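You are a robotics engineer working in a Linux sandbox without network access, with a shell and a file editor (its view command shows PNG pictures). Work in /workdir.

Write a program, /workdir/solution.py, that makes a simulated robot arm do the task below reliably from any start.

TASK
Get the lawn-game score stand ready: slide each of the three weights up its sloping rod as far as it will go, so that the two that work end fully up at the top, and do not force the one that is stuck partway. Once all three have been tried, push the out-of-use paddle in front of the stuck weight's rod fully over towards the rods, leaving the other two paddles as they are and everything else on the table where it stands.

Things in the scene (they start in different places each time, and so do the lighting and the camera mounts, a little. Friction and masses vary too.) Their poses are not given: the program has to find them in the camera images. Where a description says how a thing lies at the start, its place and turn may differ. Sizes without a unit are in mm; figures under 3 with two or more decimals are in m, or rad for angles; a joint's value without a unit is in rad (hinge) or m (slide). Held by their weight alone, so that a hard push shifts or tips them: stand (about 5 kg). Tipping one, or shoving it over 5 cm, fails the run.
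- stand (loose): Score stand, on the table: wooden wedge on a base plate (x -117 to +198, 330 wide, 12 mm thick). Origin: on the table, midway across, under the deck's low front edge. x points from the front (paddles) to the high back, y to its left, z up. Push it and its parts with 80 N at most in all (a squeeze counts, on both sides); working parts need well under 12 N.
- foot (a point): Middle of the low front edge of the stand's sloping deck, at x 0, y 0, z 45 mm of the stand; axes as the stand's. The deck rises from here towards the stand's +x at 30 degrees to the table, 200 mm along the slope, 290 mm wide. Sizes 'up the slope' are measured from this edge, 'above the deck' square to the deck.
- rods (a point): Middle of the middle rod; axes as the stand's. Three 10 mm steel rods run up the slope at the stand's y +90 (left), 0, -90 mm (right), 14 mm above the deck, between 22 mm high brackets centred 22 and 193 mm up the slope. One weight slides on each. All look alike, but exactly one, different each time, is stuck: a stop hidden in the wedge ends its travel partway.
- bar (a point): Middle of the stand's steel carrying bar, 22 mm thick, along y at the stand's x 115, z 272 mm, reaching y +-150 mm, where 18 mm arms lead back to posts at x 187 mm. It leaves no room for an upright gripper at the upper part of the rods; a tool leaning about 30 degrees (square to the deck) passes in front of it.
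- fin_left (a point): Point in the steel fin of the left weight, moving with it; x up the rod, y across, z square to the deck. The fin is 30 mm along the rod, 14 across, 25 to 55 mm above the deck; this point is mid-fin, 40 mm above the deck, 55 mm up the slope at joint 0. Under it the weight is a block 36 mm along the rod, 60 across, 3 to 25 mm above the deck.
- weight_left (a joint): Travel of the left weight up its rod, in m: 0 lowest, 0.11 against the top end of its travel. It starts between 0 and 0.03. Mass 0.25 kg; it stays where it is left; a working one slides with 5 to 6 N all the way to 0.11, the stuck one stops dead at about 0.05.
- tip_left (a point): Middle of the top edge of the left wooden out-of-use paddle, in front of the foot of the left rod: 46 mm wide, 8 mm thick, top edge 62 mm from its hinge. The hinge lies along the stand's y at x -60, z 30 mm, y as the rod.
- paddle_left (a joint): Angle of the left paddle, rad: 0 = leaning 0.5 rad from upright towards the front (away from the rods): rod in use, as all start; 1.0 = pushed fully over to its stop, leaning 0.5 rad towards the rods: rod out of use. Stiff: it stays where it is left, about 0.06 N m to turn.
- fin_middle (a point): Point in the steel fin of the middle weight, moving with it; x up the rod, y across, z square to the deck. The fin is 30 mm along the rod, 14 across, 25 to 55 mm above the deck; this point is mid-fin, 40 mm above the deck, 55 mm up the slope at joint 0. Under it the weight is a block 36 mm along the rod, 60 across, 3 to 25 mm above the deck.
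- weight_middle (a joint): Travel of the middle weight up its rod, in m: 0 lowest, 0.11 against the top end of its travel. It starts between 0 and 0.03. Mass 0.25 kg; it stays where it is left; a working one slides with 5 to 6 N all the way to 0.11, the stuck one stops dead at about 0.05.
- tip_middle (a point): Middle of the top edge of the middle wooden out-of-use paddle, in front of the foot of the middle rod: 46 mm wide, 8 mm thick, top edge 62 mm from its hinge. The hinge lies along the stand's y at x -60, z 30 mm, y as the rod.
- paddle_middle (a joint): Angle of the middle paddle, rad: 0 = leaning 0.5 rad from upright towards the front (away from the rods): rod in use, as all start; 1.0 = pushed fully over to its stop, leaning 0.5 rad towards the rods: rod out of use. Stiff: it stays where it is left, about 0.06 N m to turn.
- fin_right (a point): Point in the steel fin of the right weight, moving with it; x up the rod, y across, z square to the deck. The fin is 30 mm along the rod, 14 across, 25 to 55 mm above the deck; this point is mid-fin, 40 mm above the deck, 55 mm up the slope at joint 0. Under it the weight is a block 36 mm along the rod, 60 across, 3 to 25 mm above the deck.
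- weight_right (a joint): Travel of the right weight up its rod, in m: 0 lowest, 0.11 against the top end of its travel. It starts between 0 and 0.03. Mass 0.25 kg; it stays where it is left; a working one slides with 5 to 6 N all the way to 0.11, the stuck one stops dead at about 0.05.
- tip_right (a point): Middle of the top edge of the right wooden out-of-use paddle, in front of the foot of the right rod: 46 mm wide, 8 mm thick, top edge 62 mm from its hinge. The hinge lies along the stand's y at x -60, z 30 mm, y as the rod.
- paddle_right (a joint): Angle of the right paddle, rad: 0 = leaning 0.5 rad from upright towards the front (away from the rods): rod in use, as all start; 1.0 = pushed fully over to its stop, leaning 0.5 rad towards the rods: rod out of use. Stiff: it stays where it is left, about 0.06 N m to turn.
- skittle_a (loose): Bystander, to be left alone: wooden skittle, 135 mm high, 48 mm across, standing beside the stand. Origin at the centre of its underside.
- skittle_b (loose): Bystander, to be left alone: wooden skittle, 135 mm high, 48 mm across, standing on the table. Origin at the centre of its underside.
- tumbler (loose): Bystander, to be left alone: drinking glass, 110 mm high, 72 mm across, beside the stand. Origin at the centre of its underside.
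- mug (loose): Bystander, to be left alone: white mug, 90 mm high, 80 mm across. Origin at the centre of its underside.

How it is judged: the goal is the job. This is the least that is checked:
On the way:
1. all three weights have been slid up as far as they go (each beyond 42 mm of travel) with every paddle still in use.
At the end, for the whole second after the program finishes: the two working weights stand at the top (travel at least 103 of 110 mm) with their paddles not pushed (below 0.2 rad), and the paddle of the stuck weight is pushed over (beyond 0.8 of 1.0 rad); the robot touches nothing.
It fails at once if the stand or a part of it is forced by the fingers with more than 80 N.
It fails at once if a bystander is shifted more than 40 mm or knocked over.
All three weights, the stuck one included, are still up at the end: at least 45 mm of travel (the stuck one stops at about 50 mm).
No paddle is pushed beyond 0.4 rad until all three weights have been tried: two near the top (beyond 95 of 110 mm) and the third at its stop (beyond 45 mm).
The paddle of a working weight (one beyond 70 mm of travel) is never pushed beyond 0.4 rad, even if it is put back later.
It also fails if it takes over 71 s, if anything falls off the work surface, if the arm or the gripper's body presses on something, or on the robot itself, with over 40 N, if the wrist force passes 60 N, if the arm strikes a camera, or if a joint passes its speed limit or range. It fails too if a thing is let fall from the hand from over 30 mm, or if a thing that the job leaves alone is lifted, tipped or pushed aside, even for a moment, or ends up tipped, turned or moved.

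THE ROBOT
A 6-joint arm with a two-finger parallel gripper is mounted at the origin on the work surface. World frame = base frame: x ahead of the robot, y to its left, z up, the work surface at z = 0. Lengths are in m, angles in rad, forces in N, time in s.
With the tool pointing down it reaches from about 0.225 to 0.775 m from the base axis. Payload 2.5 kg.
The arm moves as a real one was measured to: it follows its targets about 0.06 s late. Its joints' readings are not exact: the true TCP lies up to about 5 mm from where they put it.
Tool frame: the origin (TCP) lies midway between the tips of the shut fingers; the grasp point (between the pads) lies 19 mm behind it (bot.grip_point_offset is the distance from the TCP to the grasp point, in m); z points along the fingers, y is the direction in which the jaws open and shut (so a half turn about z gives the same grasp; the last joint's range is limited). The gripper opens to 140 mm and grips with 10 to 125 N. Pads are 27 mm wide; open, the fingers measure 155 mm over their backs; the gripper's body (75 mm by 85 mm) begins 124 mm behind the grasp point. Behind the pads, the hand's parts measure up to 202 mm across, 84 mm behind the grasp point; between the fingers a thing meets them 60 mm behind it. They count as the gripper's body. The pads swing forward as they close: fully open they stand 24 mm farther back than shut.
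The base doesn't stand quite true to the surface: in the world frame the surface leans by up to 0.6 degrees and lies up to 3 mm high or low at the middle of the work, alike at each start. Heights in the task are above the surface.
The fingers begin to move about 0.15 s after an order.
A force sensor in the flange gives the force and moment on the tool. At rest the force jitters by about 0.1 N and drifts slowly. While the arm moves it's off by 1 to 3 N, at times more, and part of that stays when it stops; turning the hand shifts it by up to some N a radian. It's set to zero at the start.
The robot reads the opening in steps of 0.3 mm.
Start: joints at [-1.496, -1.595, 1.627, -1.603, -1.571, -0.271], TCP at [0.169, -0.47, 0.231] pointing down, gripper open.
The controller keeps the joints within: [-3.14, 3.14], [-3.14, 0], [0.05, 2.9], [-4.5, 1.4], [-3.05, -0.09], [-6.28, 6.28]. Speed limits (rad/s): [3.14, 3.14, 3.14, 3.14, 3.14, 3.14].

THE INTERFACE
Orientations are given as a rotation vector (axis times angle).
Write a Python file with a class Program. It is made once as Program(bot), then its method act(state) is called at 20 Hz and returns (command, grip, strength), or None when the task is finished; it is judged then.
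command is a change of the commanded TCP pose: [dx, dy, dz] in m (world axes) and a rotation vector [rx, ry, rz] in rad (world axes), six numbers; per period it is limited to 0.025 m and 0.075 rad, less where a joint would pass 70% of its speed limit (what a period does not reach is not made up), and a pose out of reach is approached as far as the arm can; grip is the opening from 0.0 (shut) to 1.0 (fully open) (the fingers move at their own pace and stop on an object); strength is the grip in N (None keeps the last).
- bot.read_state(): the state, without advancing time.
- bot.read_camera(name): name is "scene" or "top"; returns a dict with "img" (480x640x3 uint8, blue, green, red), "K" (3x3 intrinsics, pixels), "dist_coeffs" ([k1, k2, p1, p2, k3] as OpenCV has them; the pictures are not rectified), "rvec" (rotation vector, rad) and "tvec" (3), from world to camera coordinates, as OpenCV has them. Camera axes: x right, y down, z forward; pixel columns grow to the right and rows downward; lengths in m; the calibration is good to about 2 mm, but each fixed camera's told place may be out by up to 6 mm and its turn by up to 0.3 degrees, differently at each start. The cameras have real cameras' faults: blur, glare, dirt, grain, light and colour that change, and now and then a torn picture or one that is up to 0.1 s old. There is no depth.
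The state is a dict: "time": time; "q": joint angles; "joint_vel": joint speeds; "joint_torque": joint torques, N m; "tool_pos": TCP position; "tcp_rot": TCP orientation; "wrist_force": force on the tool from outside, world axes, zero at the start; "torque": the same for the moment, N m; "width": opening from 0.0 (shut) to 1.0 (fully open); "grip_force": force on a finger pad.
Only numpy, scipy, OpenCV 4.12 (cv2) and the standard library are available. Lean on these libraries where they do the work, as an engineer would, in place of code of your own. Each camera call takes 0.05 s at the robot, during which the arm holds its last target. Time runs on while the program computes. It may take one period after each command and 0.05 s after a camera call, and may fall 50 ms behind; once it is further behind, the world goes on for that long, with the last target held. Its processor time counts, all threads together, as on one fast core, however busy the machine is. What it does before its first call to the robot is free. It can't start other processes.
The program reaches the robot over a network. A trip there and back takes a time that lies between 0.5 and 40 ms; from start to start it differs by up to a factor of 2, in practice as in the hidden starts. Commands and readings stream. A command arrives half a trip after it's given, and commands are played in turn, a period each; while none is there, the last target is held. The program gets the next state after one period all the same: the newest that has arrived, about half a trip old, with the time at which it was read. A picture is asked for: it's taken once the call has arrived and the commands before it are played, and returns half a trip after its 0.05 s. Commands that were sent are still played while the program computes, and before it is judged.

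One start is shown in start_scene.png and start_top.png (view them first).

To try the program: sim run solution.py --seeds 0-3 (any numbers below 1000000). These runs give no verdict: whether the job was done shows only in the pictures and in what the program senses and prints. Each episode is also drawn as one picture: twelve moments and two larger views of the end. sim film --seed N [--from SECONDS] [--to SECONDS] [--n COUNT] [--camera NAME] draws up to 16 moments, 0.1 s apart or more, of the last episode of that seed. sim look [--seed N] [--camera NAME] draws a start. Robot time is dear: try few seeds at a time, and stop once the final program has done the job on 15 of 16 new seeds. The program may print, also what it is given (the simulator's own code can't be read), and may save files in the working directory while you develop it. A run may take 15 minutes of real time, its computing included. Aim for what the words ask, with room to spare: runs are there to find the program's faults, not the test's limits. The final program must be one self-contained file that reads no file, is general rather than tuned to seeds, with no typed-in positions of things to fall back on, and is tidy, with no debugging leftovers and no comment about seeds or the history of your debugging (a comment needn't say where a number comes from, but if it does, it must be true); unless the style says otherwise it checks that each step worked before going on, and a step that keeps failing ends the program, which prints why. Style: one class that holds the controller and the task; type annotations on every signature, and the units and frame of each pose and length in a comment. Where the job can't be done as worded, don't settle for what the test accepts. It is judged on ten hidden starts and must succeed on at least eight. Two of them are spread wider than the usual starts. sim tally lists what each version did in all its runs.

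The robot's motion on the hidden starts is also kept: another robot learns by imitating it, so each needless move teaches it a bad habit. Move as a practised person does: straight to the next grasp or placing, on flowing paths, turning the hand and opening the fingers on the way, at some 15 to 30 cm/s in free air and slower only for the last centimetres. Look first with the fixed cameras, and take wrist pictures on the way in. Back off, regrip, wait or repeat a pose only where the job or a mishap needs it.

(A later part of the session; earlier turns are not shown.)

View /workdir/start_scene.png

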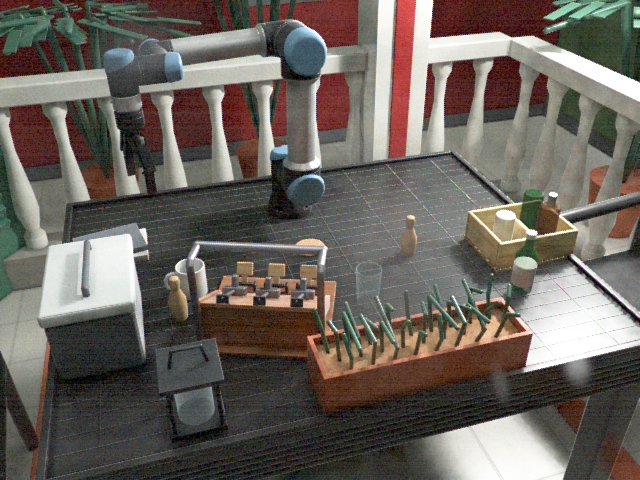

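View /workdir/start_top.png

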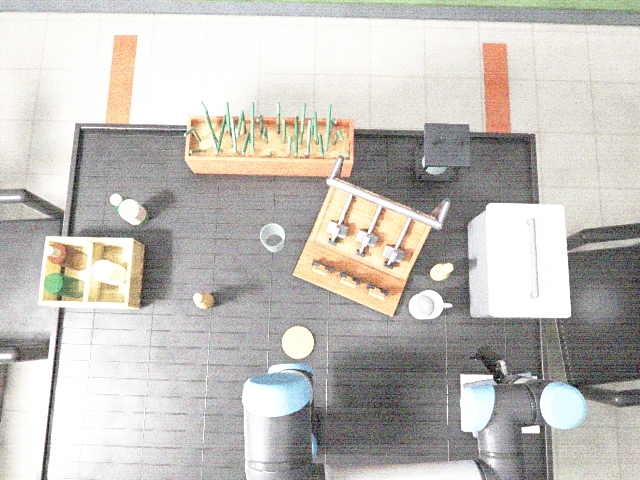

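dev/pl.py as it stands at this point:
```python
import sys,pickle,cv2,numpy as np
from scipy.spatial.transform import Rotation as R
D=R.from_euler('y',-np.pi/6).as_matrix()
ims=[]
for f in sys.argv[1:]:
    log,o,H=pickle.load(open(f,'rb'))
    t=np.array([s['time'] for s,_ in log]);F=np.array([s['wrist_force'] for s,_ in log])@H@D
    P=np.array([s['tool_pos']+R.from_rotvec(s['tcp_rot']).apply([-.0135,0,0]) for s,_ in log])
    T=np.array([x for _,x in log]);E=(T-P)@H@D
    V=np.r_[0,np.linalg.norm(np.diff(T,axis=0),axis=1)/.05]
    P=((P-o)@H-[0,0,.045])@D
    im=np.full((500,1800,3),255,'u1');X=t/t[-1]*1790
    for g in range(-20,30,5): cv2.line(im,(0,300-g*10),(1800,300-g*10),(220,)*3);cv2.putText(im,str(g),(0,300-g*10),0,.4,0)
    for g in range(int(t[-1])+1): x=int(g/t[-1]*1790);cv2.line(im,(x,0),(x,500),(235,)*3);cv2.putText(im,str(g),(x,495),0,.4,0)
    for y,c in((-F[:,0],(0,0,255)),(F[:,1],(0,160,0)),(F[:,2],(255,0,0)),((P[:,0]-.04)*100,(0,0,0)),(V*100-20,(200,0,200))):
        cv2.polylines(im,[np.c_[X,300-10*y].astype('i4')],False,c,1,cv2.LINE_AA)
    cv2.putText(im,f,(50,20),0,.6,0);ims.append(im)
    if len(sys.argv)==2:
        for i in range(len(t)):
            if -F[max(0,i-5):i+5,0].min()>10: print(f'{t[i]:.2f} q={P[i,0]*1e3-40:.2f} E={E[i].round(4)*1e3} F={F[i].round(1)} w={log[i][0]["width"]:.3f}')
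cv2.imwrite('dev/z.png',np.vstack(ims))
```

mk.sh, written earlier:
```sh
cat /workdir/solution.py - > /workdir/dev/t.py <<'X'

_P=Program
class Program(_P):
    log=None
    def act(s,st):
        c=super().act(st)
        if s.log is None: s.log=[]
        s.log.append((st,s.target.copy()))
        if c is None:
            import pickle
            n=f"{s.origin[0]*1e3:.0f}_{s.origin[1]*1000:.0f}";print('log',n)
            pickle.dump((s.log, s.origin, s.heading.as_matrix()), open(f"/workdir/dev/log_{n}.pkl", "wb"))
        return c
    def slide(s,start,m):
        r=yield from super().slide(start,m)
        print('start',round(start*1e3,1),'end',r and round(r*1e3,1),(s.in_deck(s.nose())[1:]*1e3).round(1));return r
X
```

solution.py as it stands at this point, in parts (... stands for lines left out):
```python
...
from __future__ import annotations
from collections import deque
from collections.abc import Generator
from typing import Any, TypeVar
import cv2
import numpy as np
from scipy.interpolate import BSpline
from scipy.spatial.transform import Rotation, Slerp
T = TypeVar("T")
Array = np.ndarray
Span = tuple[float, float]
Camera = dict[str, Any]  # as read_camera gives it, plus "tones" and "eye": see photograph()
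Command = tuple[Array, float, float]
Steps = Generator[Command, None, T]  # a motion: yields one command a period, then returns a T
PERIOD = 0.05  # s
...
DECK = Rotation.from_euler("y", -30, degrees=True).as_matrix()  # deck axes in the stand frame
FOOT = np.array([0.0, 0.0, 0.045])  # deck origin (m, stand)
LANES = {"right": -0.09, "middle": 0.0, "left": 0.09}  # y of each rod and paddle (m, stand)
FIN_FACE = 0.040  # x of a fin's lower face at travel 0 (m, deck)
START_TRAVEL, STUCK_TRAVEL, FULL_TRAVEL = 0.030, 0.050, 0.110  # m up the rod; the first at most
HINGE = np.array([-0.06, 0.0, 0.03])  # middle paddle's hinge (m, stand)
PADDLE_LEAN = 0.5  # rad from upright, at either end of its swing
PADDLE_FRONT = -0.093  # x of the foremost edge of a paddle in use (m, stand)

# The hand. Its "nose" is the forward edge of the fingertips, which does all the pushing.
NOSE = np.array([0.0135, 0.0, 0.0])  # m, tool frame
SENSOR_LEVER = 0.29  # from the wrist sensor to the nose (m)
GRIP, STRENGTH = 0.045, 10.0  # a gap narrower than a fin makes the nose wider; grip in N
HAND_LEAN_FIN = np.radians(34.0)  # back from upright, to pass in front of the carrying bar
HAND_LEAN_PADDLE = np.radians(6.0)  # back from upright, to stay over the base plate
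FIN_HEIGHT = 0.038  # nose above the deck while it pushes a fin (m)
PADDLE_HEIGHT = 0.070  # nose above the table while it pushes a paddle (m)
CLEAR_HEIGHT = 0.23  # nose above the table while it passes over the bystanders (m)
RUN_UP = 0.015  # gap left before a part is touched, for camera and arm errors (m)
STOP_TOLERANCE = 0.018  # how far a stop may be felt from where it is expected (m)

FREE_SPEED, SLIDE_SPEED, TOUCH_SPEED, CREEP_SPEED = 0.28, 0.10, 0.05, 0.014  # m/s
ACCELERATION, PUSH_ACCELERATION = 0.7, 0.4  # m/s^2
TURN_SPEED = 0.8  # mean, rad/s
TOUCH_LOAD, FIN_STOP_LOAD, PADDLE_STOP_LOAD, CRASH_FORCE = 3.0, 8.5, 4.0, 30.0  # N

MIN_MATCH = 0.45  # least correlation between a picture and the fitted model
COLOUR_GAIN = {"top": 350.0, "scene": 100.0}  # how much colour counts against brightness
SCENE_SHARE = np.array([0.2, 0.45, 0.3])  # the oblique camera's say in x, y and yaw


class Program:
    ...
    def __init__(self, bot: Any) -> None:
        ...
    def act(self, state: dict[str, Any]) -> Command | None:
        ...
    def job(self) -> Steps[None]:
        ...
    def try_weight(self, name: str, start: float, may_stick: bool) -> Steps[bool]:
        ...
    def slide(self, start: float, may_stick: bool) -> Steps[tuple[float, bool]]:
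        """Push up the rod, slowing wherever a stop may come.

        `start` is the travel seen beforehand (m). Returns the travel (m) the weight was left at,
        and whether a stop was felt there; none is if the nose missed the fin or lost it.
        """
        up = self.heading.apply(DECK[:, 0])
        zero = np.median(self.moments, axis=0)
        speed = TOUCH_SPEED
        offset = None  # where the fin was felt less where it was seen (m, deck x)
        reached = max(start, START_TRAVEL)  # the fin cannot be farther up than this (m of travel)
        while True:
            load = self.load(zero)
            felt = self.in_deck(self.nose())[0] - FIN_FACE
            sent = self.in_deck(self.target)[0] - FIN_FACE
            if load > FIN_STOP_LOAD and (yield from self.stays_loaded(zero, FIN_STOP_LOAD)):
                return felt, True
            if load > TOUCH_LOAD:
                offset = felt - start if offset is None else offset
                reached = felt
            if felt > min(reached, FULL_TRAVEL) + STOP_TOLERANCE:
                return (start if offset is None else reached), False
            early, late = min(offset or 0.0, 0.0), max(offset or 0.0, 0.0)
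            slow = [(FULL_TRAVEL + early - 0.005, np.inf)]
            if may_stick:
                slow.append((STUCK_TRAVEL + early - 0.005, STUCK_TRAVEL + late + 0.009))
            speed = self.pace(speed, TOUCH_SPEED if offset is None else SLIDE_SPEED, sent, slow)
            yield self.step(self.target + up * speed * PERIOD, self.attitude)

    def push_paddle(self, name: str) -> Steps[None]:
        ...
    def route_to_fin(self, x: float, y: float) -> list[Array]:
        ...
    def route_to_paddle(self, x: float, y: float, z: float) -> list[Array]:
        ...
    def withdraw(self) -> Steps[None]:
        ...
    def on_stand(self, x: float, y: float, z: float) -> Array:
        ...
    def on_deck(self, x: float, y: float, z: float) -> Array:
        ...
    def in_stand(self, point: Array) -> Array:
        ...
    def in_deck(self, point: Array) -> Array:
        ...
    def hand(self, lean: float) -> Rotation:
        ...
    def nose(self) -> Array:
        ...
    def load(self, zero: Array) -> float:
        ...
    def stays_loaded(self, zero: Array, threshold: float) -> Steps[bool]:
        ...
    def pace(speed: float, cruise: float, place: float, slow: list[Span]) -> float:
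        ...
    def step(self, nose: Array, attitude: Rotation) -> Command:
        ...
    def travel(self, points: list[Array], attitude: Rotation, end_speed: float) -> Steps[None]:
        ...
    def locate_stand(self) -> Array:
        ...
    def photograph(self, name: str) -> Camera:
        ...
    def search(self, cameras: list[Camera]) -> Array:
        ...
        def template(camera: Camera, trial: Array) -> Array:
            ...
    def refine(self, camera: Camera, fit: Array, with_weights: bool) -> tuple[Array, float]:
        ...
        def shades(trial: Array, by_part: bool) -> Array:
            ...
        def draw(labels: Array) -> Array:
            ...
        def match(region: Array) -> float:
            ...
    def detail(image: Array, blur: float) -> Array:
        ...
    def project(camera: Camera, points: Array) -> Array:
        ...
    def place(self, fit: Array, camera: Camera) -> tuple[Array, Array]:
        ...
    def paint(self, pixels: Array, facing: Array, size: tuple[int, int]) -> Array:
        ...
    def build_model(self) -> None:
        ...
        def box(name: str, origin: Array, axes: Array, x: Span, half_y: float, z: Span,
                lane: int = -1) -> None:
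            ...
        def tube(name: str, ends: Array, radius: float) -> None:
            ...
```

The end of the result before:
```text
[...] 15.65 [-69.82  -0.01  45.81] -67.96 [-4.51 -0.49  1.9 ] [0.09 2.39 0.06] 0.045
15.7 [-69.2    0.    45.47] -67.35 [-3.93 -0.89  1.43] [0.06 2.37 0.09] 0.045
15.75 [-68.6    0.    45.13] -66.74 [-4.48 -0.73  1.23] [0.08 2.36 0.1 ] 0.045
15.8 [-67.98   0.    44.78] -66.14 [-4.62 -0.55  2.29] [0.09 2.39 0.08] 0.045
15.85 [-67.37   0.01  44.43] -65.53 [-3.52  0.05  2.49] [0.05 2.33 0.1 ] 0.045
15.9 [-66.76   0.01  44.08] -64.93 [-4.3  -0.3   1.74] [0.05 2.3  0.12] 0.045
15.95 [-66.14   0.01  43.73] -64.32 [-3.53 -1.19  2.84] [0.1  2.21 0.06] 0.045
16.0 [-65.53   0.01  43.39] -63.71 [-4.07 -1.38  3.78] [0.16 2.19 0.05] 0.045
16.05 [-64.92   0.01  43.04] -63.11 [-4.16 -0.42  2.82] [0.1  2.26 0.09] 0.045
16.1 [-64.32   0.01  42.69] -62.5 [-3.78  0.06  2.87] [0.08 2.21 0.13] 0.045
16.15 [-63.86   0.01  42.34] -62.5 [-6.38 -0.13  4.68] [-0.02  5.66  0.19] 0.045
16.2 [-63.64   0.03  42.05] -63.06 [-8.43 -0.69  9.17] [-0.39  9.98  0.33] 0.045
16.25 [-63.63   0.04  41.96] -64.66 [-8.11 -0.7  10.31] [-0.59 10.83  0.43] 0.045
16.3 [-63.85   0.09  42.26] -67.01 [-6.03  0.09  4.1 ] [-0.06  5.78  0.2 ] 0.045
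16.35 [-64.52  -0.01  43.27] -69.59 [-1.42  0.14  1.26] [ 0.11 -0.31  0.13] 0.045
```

```bash
cd /workdir; python3 - <<'E'
import pickle,numpy as np,glob
from scipy.spatial.transform import Rotation as R
np.set_printoptions(precision=2,suppress=True,linewidth=200)
for f in glob.glob('dev/log_*'):
    log,o,H=pickle.load(open(f,'rb'))
    L=np.array([s['torque']@H[:,1]/.29 for s,_ in log]);on=np.flatnonzero(np.diff(L)>4)
    last=-99
    for i in on:
        if i-last<5 or abs(L[i]-L[i-4])>1.5 or i>len(L)-25: continue
        z=np.median(L[i-4:i]);j=i+1
        while L[j]-z>3:j+=1
        seg=L[i+2:j-7]-z
        if len(seg)>6 and seg.mean()>4: print(f,len(seg),np.array([seg.min(),np.median(seg),seg.max(),max(seg[k]-np.median(seg[max(0,k-10):k]) for k in range(3,len(seg))),(L[i:j]-z).max()]))
        last=i
E
sim film --seed 15 --from 0 --to 18.1 --n 2 --camera top; python3 -c "
import cv2,glob;f=sorted(glob.glob('pics/part_15*'))[-1];print(f,cv2.imread(f).shape)"
```

```text
dev/log_520_-73.pkl 61 [ 5.24  5.52  6.33  0.82 10.02]
dev/log_520_-73.pkl 53 [ 5.34  5.54  6.34  0.78 10.76]
dev/log_520_-73.pkl 15 [5.41 5.59 6.04 0.06 9.68]
dev/log_544_168.pkl 53 [ 5.32  5.54  6.39  0.87 10.14]
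dev/log_544_168.pkl 17 [ 5.33  5.56  6.35  0.06 13.69]
dev/log_544_168.pkl 26 [5.41 6.09 6.37 0.08 9.65]
dev/log_531_193.pkl 55 [5.48 5.66 6.51 0.85 9.73]
dev/log_531_193.pkl 15 [ 5.45  5.62  6.25  0.07 11.81]
dev/log_531_193.pkl 31 [5.43 5.77 6.47 0.1  9.87]
picture: /workdir/pics/part_2_15.png
Traceback (most recent call last):
  File "<string>", line 2, in <module>
    import cv2,glob;f=sorted(glob.glob('pics/part_15*'))[-1];print(f,cv2.imread(f).shape)
                      ~~~~~~~~~~~~~~~~~~~~~~~~~~~~~~~~~~^^^^
IndexError: list index out of range
```

```bash
cd /workdir; python3 - <<'E'
s=open('solution.py').read()
def rep(a,b):
    global s
    assert s.count(a)==1,a
    s=s.replace(a,b)
rep("TOUCH_LOAD, FIN_STOP_LOAD, PADDLE_STOP_LOAD, CRASH_FORCE = 3.0, 8.5, 4.0, 30.0  # N",
"""TOUCH_LOAD, SLIDE_LOAD = 3.0, 7.0  # N: a fin is touched; the most a working weight takes
STOP_RISE = 2.0  # N above a weight's sliding load that mean a stop
PADDLE_STOP_LOAD, CRASH_FORCE = 4.0, 30.0  # N""")
rep('''        while True:
            load = self.load(zero)
''','''        sliding = deque([SLIDE_LOAD] * 3, maxlen=12)  # latest loads while in touch (N)
        while True:
            load = self.load(zero)
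''')
rep('''            if load > FIN_STOP_LOAD and (yield from self.stays_loaded(zero, FIN_STOP_LOAD)):''','''            limit = min(np.median(sliding), SLIDE_LOAD) + STOP_RISE
            if load > limit and (yield from self.stays_loaded(zero, limit)):''')
rep('''                reached = felt
''','''                reached = felt
                sliding.append(load)
''')
open('solution.py','w').write(s)
import cv2,numpy as np
a=cv2.imread('pics/part_2_15.png');print(a.shape)
E
```

View /workdir/pics/part_2_15.png

```text
(450, 1200, 3)
```

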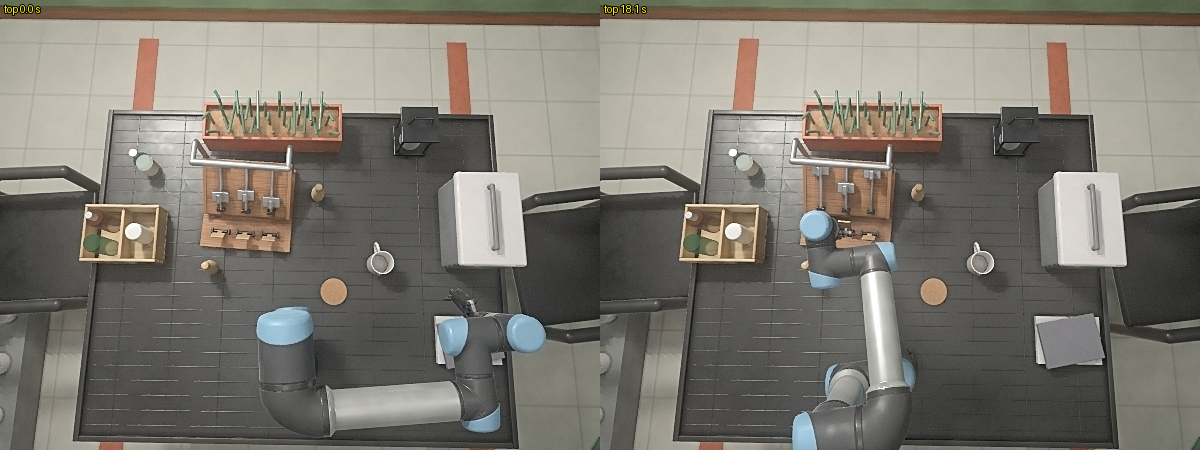

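```bash
cd /workdir; python3 - <<'E'
import cv2,numpy as np
a=cv2.imread('pics/part_2_15.png',0).astype('f4')
for x0,x1 in((185,225),(265,300)):
    print(cv2.findTransformECC(a[150:166,x0:x1].copy(),a[150:166,600+x0:600+x1].copy(),np.eye(2,3,dtype='f4'),cv2.MOTION_TRANSLATION)[1][:,2]*2.8,'mm')
E
sim run solution.py --seeds 100-103
```

```text
[ 0.27229208 -3.1092312 ] mm
[ 0.14656475 -3.4396114 ] mm
seed 100: ran (17.51 s, 0.46 s of it while the program computed)
  peaks (forces smoothed over 0.04 s; joint_speed as a share of its limit): {'wrist_N': 15.72, 'joint_speed': 0.37}
  printed:
    Done: the middle weight is stuck and its paddle is over.
seed 101: ran (16.42 s, 0.44 s of it while the program computed)
  peaks (forces smoothed over 0.04 s; joint_speed as a share of its limit): {'wrist_N': 13.11, 'joint_speed': 0.36}
  printed:
    Done: the right weight is stuck and its paddle is over.
seed 102: ran (17.41 s, 0.51 s of it while the program computed)
  peaks (forces smoothed over 0.04 s; joint_speed as a share of its limit): {'wrist_N': 17.07, 'joint_speed': 0.36}
  printed:
    Done: the middle weight is stuck and its paddle is over.
seed 103: ran (18.77 s, 0.41 s of it while the program computed)
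  peaks (forces smoothed over 0.04 s; joint_speed as a share of its limit): {'wrist_N': 17.55, 'joint_speed': 0.41}
  printed:
    Done: the left weight is stuck and its paddle is over.
seed 100 drawn, picture: /workdir/pics/film_27_100.png
seed 101 drawn, picture: /workdir/pics/film_27_101.png
seed 102 drawn, picture: /workdir/pics/film_27_102.png
seed 103 drawn, picture: /workdir/pics/film_27_103.png
4 run
```

```bash
cd /workdir; python3 - <<'E'
s=open('solution.py').read()
def rep(a,b):
    global s
    assert s.count(a)==1,a
    s=s.replace(a,b)
rep("FIN_HEIGHT = 0.038  # nose above the deck while it pushes a fin (m)\n","FIN_HEIGHT = 0.037  # nose above the deck as it starts to push a fin (m)\nFIN_CLIMB = 0.04  # m off the deck per m pushed, so the pads' friction does not shove the stand\n")
rep("up = self.heading.apply(DECK[:, 0])","up = self.heading.apply(DECK @ [1.0, 0.0, FIN_CLIMB])")
open('solution.py','w').write(s)
E
sh dev/mk.sh; rm dev/log_*; sim run dev/t.py --seeds 15; python3 dev/pl.py dev/log_* dev/log_*; sim film --seed 15 --from 0 --to 17.5 --n 2 --camera top
cat > dev/shift.py <<'E'
import cv2,numpy as np,sys
a=cv2.imread(sys.argv[1],0).astype('f4')
for x0,x1 in((185,225),(265,300)):
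    print(cv2.findTransformECC(a[150:166,x0:x1].copy(),a[150:166,600+x0:600+x1].copy(),np.eye(2,3,dtype='f4'),cv2.MOTION_TRANSLATION)[1][:,2]*2.8,'mm')
E
python3 dev/shift.py $(ls -t pics/part_*|head -1)
```

View /workdir/dev/z.png

```text
seed 15: ran (18.12 s, 0.43 s of it while the program computed)
  peaks (forces smoothed over 0.04 s; joint_speed as a share of its limit): {'wrist_N': 12.92, 'joint_speed': 0.33}
  printed:
    start 10.0 end 111.3 True [-89.9  40.6]
    start 29.0 end 53.0 True [ 0.  37.7]
    start 16.8 end 112.1 True [90.  40.2]
    Done: the middle weight is stuck and its paddle is over.
    log 530_193
seed 15 drawn, picture: /workdir/pics/film_28_15.png
1 run
picture: /workdir/pics/part_3_15.png
[ 0.3521145 -1.2541078] mm
[ 0.08883796 -1.1883676 ] mm
```

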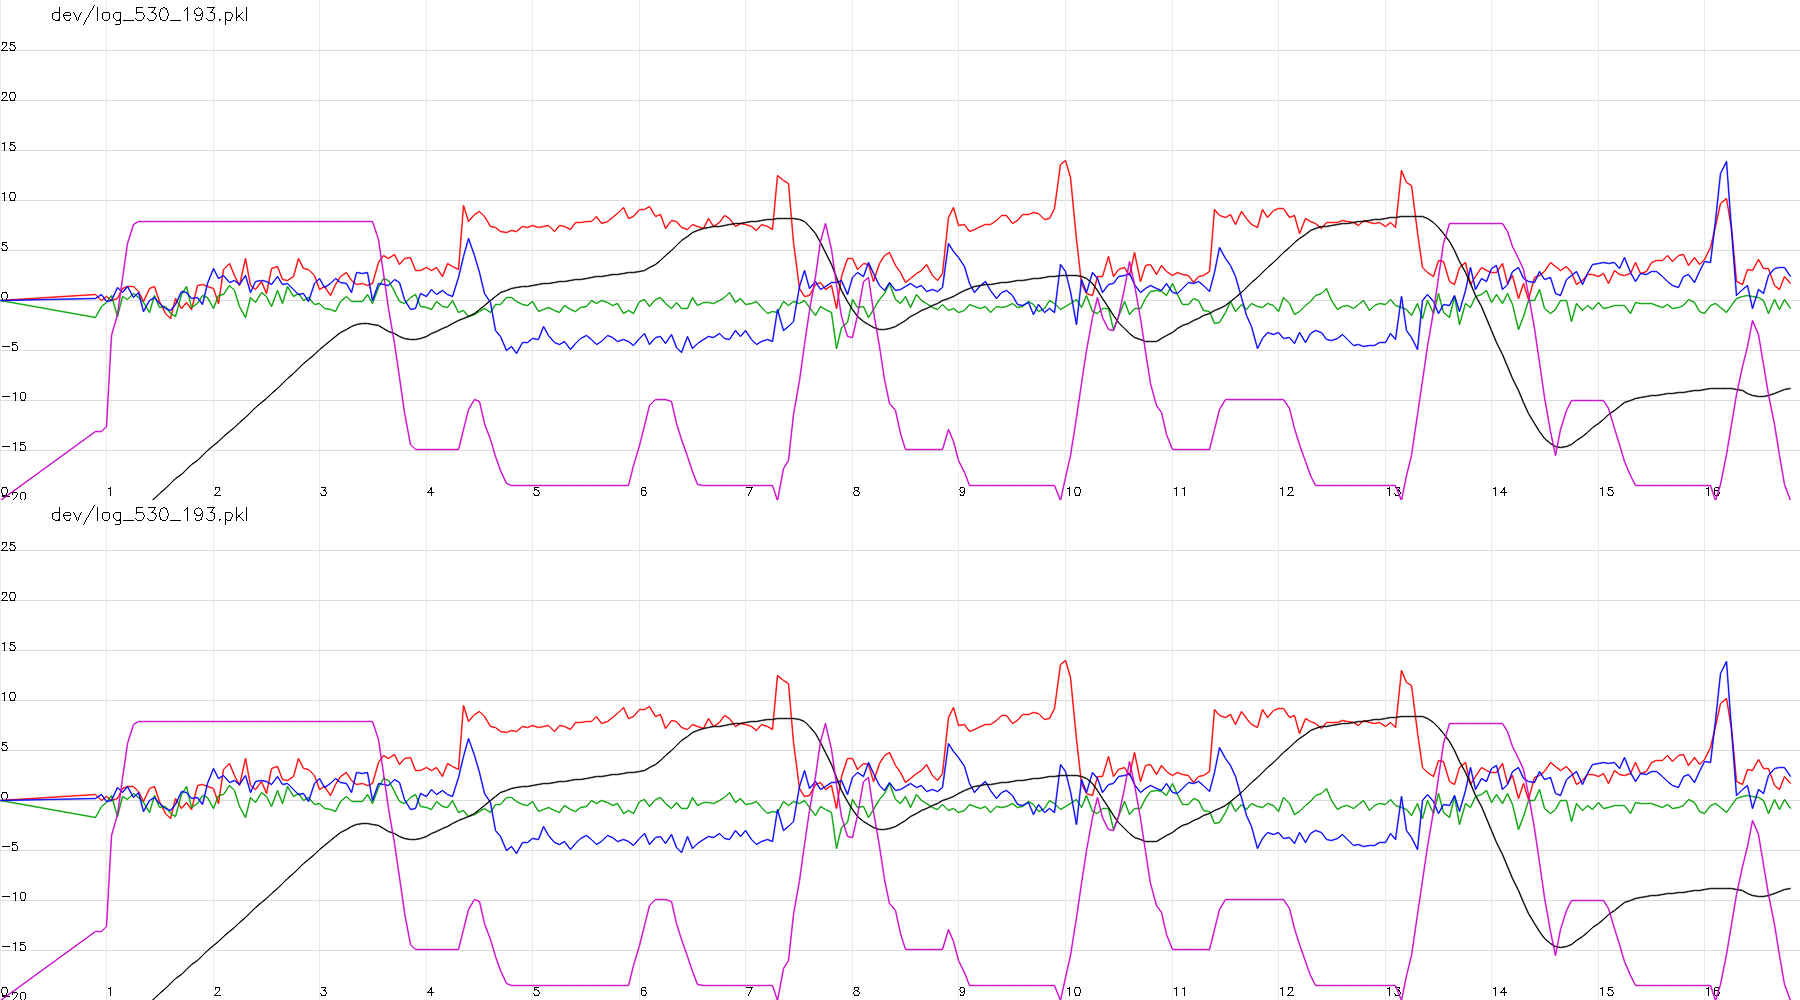

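```bash
cd /workdir; sim run solution.py --seeds 200-207 | grep -v drawn
```

```text
seed 200: ran (18.49 s, 0.46 s of it while the program computed)
  peaks (forces smoothed over 0.04 s; joint_speed as a share of its limit): {'wrist_N': 12.61, 'joint_speed': 0.36}
  printed:
    Done: the middle weight is stuck and its paddle is over.
seed 201: ran (19.04 s, 0.49 s of it while the program computed)
  peaks (forces smoothed over 0.04 s; joint_speed as a share of its limit): {'wrist_N': 13.58, 'joint_speed': 0.42}
  printed:
    Done: the left weight is stuck and its paddle is over.
seed 202: ran (17.51 s, 0.5 s of it while the program computed)
  peaks (forces smoothed over 0.04 s; joint_speed as a share of its limit): {'wrist_N': 11.36, 'joint_speed': 0.37}
  printed:
    Done: the middle weight is stuck and its paddle is over.
seed 203: ran (16.77 s, 0.47 s of it while the program computed)
  peaks (forces smoothed over 0.04 s; joint_speed as a share of its limit): {'wrist_N': 15.04, 'joint_speed': 0.37}
  printed:
    Done: the right weight is stuck and its paddle is over.
seed 204: ran (19.17 s, 0.43 s of it while the program computed)
  peaks (forces smoothed over 0.04 s; joint_speed as a share of its limit): {'wrist_N': 12.35, 'joint_speed': 0.4}
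  printed:
    Done: the left weight is stuck and its paddle is over.
seed 205: ran (18.28 s, 0.42 s of it while the program computed)
  peaks (forces smoothed over 0.04 s; joint_speed as a share of its limit): {'wrist_N': 12.05, 'joint_speed': 0.41}
  printed:
    Done: the left weight is stuck and its paddle is over.
seed 206: ran (19.2 s, 0.47 s of it while the program computed)
  peaks (forces smoothed over 0.04 s; joint_speed as a share of its limit): {'wrist_N': 12.48, 'joint_speed': 0.4}
  printed:
    Done: the left weight is stuck and its paddle is over.
seed 207: ran (19.48 s, 0.46 s of it while the program computed)
  peaks (forces smoothed over 0.04 s; joint_speed as a share of its limit): {'wrist_N': 13.88, 'joint_speed': 0.41}
  printed:
    Done: the left weight is stuck and its paddle is over.
8 run
```

```bash
cd /workdir; sim run solution.py --seeds 208-215 | grep -v drawn; python3 - <<'E'
import cv2,glob,numpy as np
for n,r in enumerate((range(200,208),range(208,216))):
    T=[]
    for s in r:
        a=cv2.imread(glob.glob(f'pics/film_*_{s}.png')[0])[675:]
        t=np.hstack([a[105:305,165:425],a[180:380,780:1100]]);t=cv2.resize(t,None,fx=1.65,fy=1.65,interpolation=cv2.INTER_CUBIC)
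        cv2.putText(t,str(s),(5,25),0,.8,(0,255,255),2);T.append(t)
    cv2.imwrite(f'dev/end{n}.png',np.vstack([np.hstack(T[i:i+2]) for i in range(0,8,2)]))
E
```

View /workdir/dev/end0.png

View /workdir/dev/end1.png

```text
seed 208: ran (17.46 s, 0.41 s of it while the program computed)
  peaks (forces smoothed over 0.04 s; joint_speed as a share of its limit): {'wrist_N': 12.39, 'joint_speed': 0.36}
  printed:
    Done: the right weight is stuck and its paddle is over.
seed 209: ran (19.25 s, 0.42 s of it while the program computed)
  peaks (forces smoothed over 0.04 s; joint_speed as a share of its limit): {'wrist_N': 14.69, 'joint_speed': 0.4}
  printed:
    Done: the left weight is stuck and its paddle is over.
seed 210: ran (17.38 s, 0.49 s of it while the program computed)
  peaks (forces smoothed over 0.04 s; joint_speed as a share of its limit): {'wrist_N': 12.46, 'joint_speed': 0.37}
  printed:
    Done: the right weight is stuck and its paddle is over.
seed 211: ran (18.93 s, 0.43 s of it while the program computed)
  peaks (forces smoothed over 0.04 s; joint_speed as a share of its limit): {'wrist_N': 13.46, 'joint_speed': 0.41}
  printed:
    Done: the left weight is stuck and its paddle is over.
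seed 212: ran (17.55 s, 0.43 s of it while the program computed)
  peaks (forces smoothed over 0.04 s; joint_speed as a share of its limit): {'wrist_N': 14.02, 'joint_speed': 0.36}
  printed:
    Done: the middle weight is stuck and its paddle is over.
seed 213: ran (16.5 s, 0.47 s of it while the program computed)
  peaks (forces smoothed over 0.04 s; joint_speed as a share of its limit): {'wrist_N': 13.61, 'joint_speed': 0.36}
  printed:
    Done: the right weight is stuck and its paddle is over.
seed 214: ran (19.44 s, 0.49 s of it while the program computed)
  peaks (forces smoothed over 0.04 s; joint_speed as a share of its limit): {'wrist_N': 13.84, 'joint_speed': 0.41}
  printed:
    Done: the left weight is stuck and its paddle is over.
seed 215: ran (16.29 s, 0.42 s of it while the program computed)
  peaks (forces smoothed over 0.04 s; joint_speed as a share of its limit): {'wrist_N': 13.83, 'joint_speed': 0.37}
  printed:
    Done: the right weight is stuck and its paddle is over.
8 run
```

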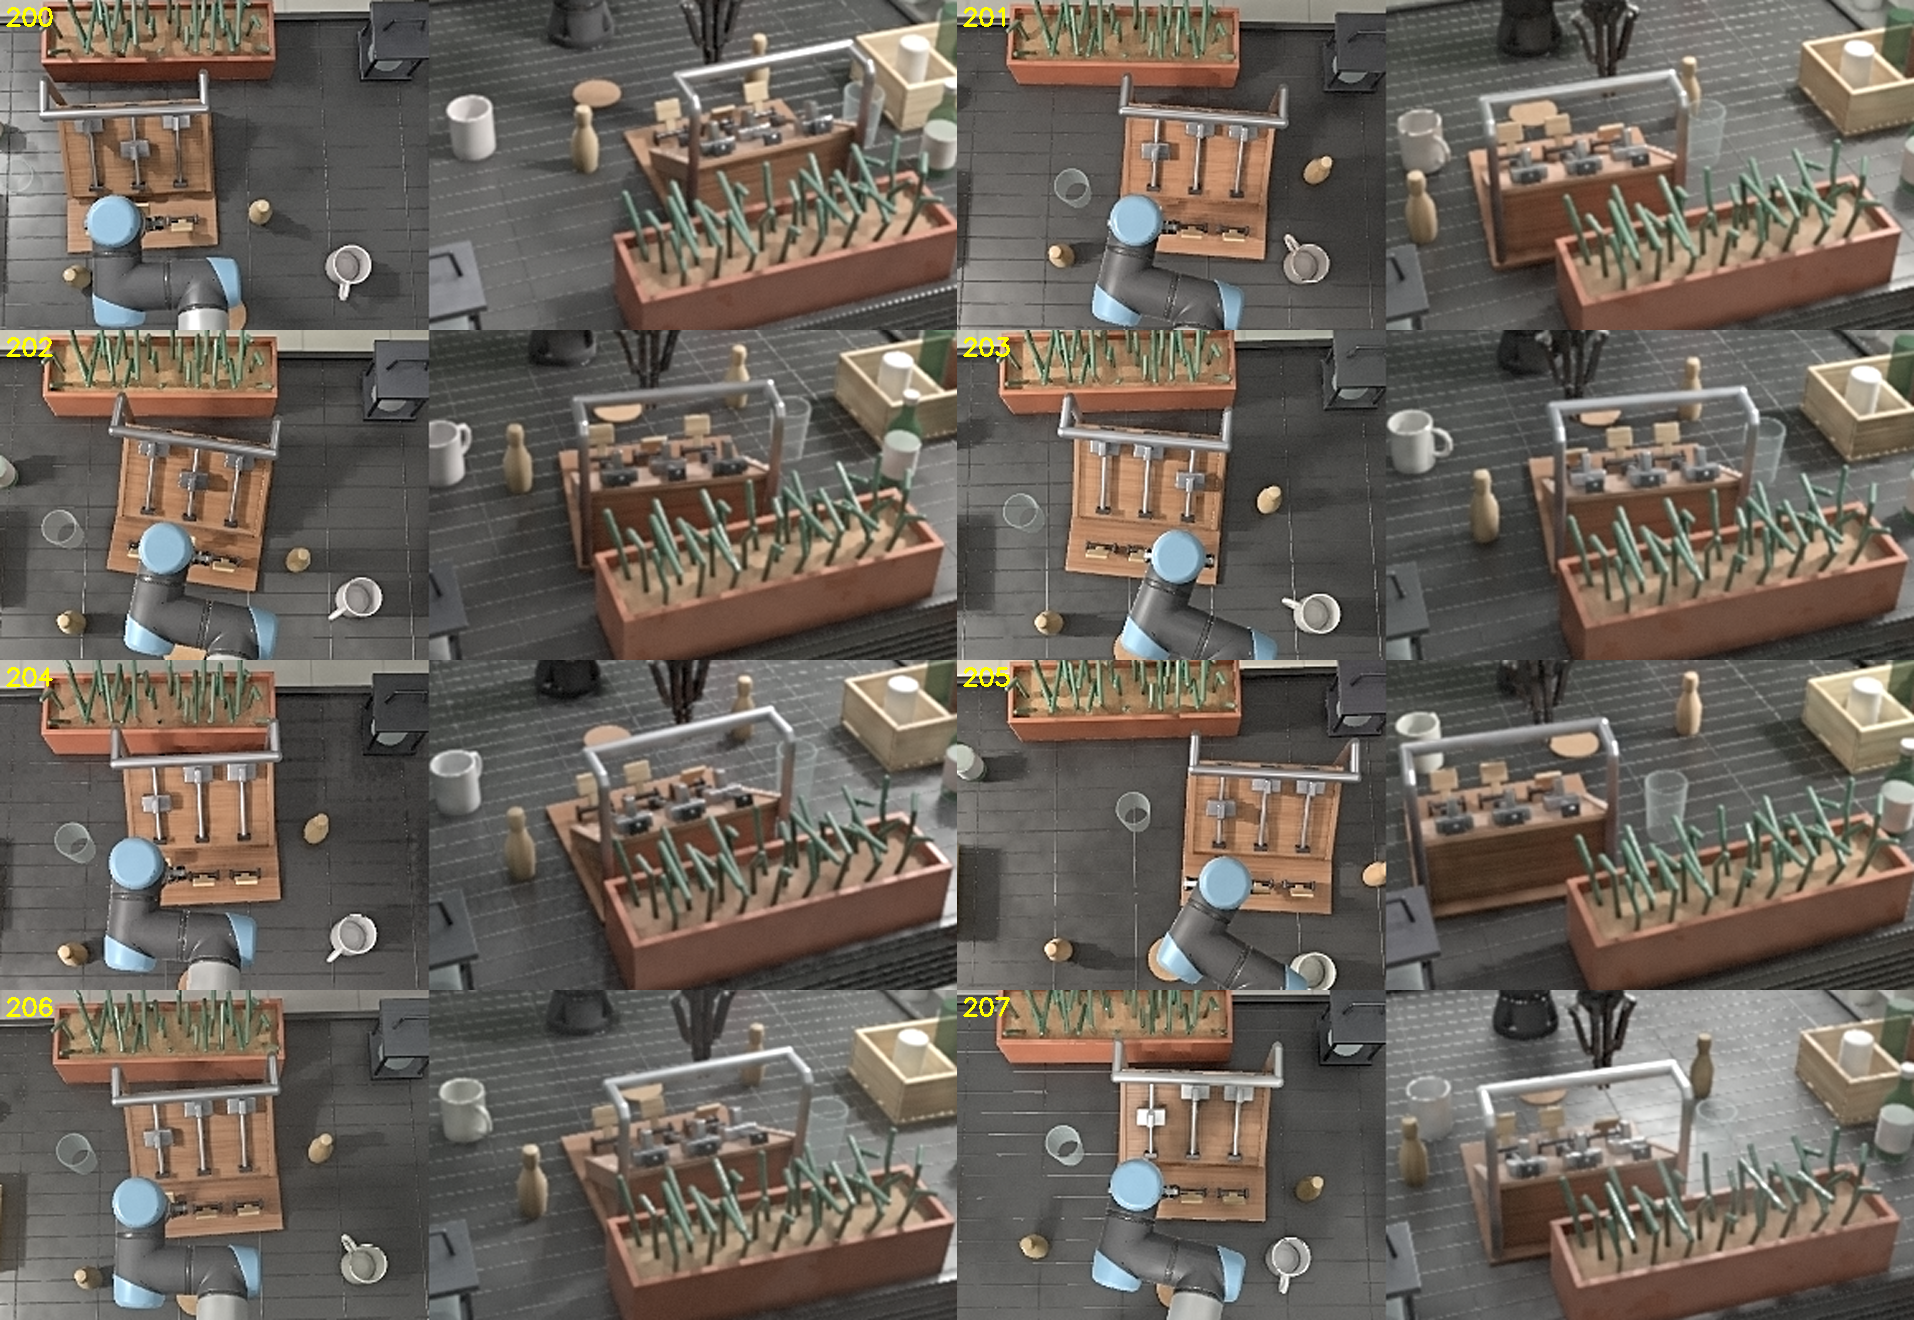

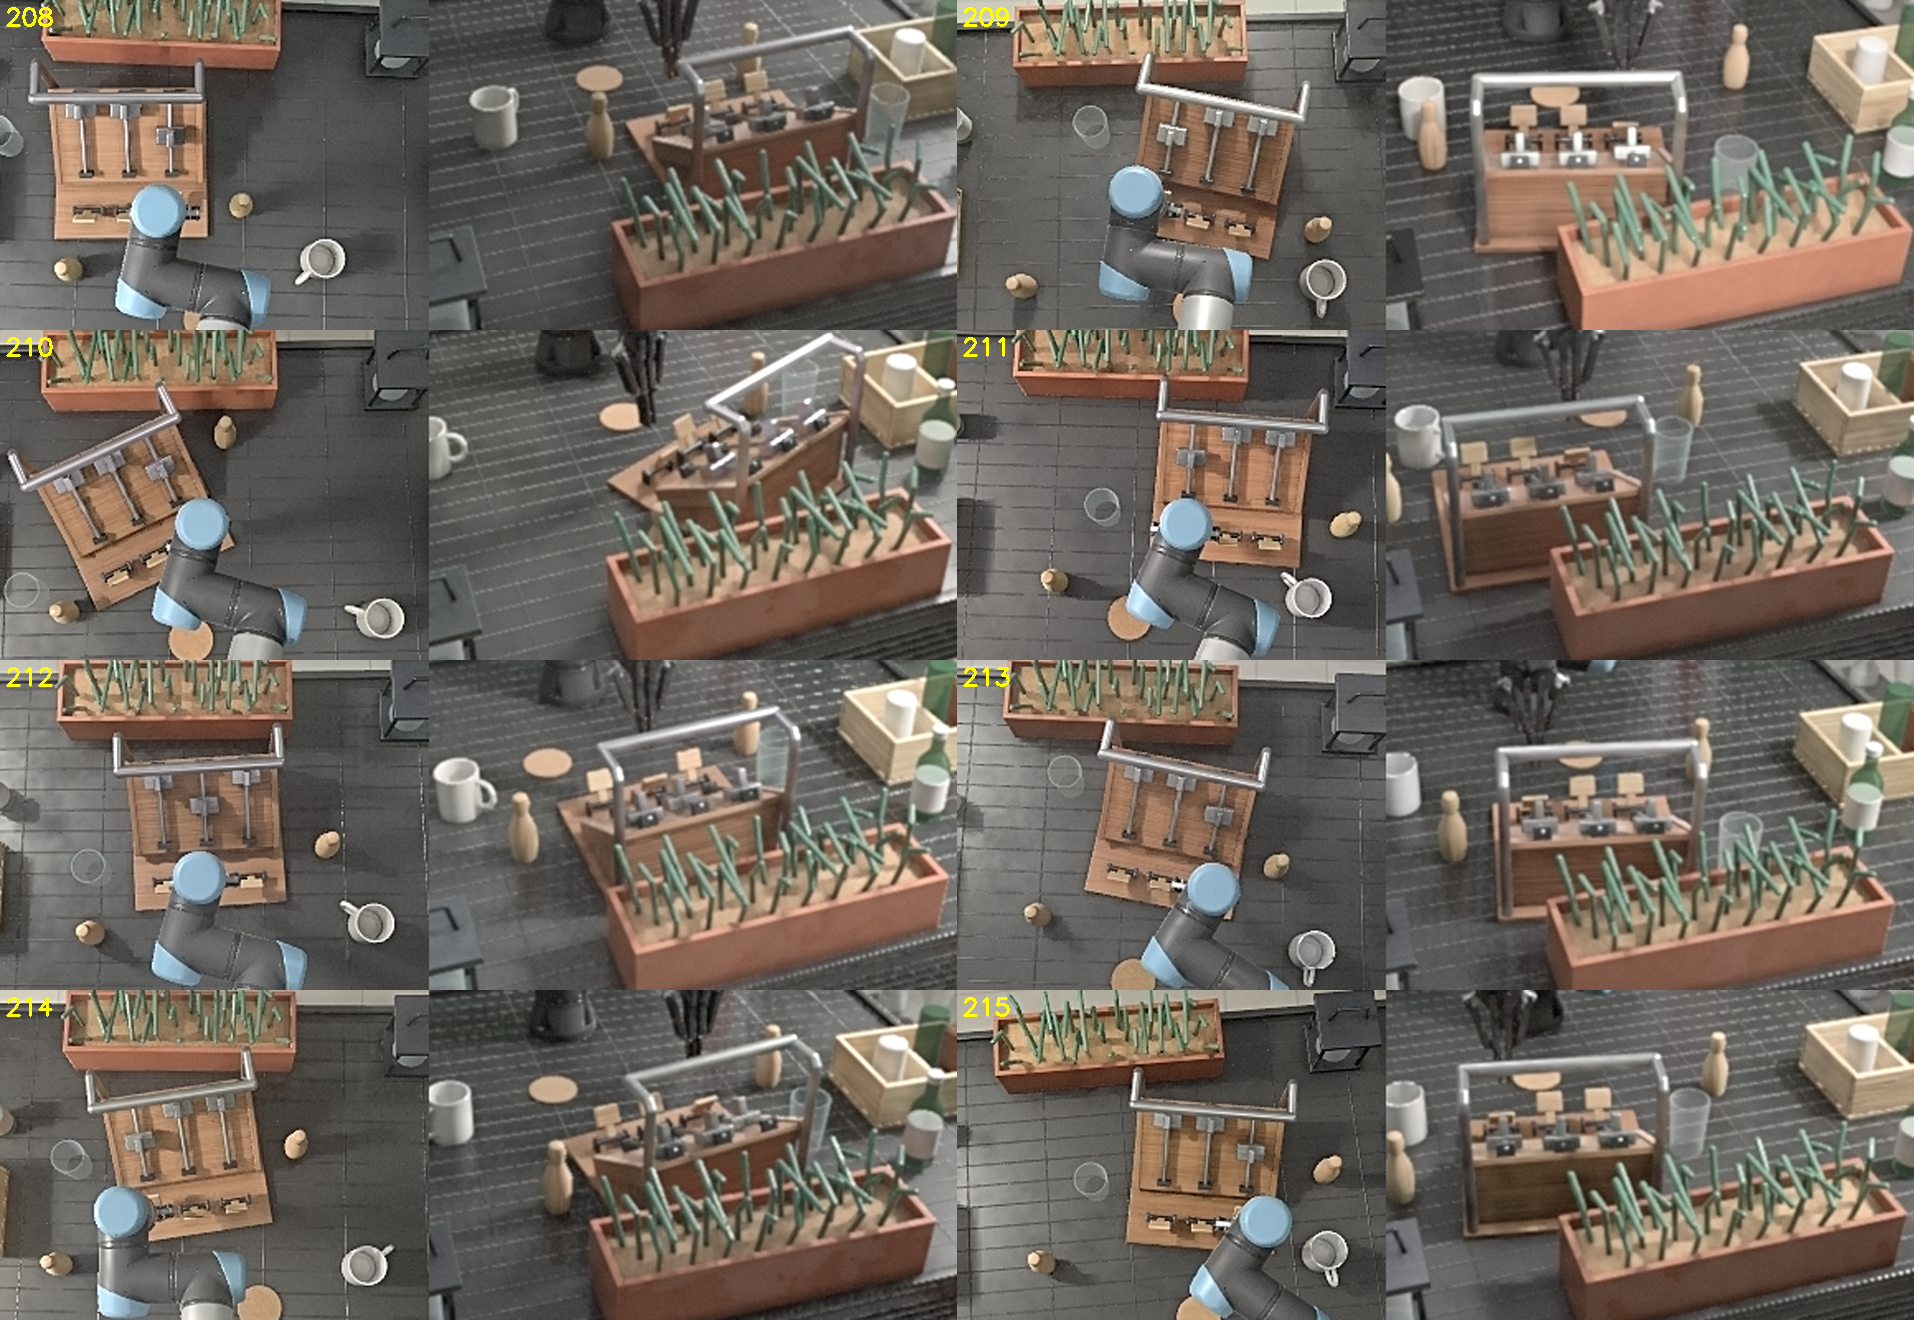

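```bash
cd /workdir; sim tally; grep -nE "open\(|pickle|seed|dbg" solution.py; wc -l solution.py; python3 - <<'E'
import ast
t=ast.parse(open('solution.py').read())
print([f.name for f in ast.walk(t) if isinstance(f,ast.FunctionDef) and (f.returns is None or any(a.annotation is None and a.arg!='self' for a in f.args.args))])
E
sed -n 30,66p solution.py
```

```text
version 1, dev/grab.py: 2 runs, on seeds 0-1; peak wrist force 0 N, highest fall 0 mm, largest shift of a thing to be left alone 0 mm
version 2, dev/grab.py: 14 runs, on seeds 2-15; peak wrist force 0 N, highest fall 0 mm, largest shift of a thing to be left alone 0 mm
version 3, dev/t1.py: 2 runs, on seeds 0-1; peak wrist force 21 N, highest fall 0 mm, largest shift of a thing to be left alone 3 mm
version 4, dev/t.py: 2 runs, on seeds 11-12; peak wrist force 18 N, highest fall 0 mm, largest shift of a thing to be left alone 3 mm
version 5, dev/t_inj.py: 1 runs, on seeds 4; peak wrist force 14 N, highest fall 0 mm, largest shift of a thing to be left alone 4 mm
version 6, dev/t.py: 2 runs, on seeds 8,15; peak wrist force 16 N, highest fall 0 mm, largest shift of a thing to be left alone 4 mm
version 7, solution.py: 4 runs, on seeds 100-103; peak wrist force 18 N, highest fall 0 mm, largest shift of a thing to be left alone 3 mm
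version 8, dev/t.py: 1 runs, on seeds 15; peak wrist force 13 N, highest fall 0 mm, largest shift of a thing to be left alone 2 mm
version 9, solution.py as it stands: 16 runs, on seeds 200-215; peak wrist force 15 N, highest fall 0 mm, largest shift of a thing to be left alone 2 mm
506 solution.py
[]

PERIOD = 0.05  # s

# The stand.
DECK = Rotation.from_euler("y", -30, degrees=True).as_matrix()  # deck axes in the stand frame
FOOT = np.array([0.0, 0.0, 0.045])  # deck origin (m, stand)
LANES = {"right": -0.09, "middle": 0.0, "left": 0.09}  # y of each rod and paddle (m, stand)
FIN_FACE = 0.040  # x of a fin's lower face at travel 0 (m, deck)
START_TRAVEL, STUCK_TRAVEL, FULL_TRAVEL = 0.030, 0.050, 0.110  # m up the rod; the first at most
HINGE = np.array([-0.06, 0.0, 0.03])  # middle paddle's hinge (m, stand)
PADDLE_LEAN = 0.5  # rad from upright, at either end of its swing
PADDLE_FRONT = -0.093  # x of the foremost edge of a paddle in use (m, stand)

# The hand. Its "nose" is the forward edge of the fingertips, which does all the pushing.
NOSE = np.array([0.0135, 0.0, 0.0])  # m, tool frame
SENSOR_LEVER = 0.29  # from the wrist sensor to the nose (m)
GRIP, STRENGTH = 0.045, 10.0  # a gap narrower than a fin makes the nose wider; grip in N
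HAND_LEAN_FIN = np.radians(34.0)  # back from upright, to pass in front of the carrying bar
HAND_LEAN_PADDLE = np.radians(6.0)  # back from upright, to stay over the base plate
FIN_HEIGHT = 0.037  # nose above the deck as it starts to push a fin (m)
FIN_CLIMB = 0.04  # m off the deck per m pushed, so the pads' friction does not shove the stand
PADDLE_HEIGHT = 0.070  # nose above the table while it pushes a paddle (m)
CLEAR_HEIGHT = 0.23  # nose above the table while it passes over the bystanders (m)
RUN_UP = 0.015  # gap left before a part is touched, for camera and arm errors (m)
STOP_TOLERANCE = 0.018  # how far a stop may be felt from where it is expected (m)

FREE_SPEED, SLIDE_SPEED, TOUCH_SPEED, CREEP_SPEED = 0.28, 0.10, 0.05, 0.014  # m/s
ACCELERATION, PUSH_ACCELERATION = 0.7, 0.4  # m/s^2
TURN_SPEED = 0.8  # mean, rad/s
TOUCH_LOAD, SLIDE_LOAD = 3.0, 7.0  # N: a fin is touched; the most a working weight takes
STOP_RISE = 2.0  # N above a weight's sliding load that mean a stop
PADDLE_STOP_LOAD, CRASH_FORCE = 4.0, 30.0  # N

MIN_MATCH = 0.45  # least correlation between a picture and the fitted model
COLOUR_GAIN = {"top": 350.0, "scene": 100.0}  # how much colour counts against brightness
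SCENE_SHARE = np.array([0.2, 0.45, 0.3])  # the oblique camera's say in x, y and yaw
```

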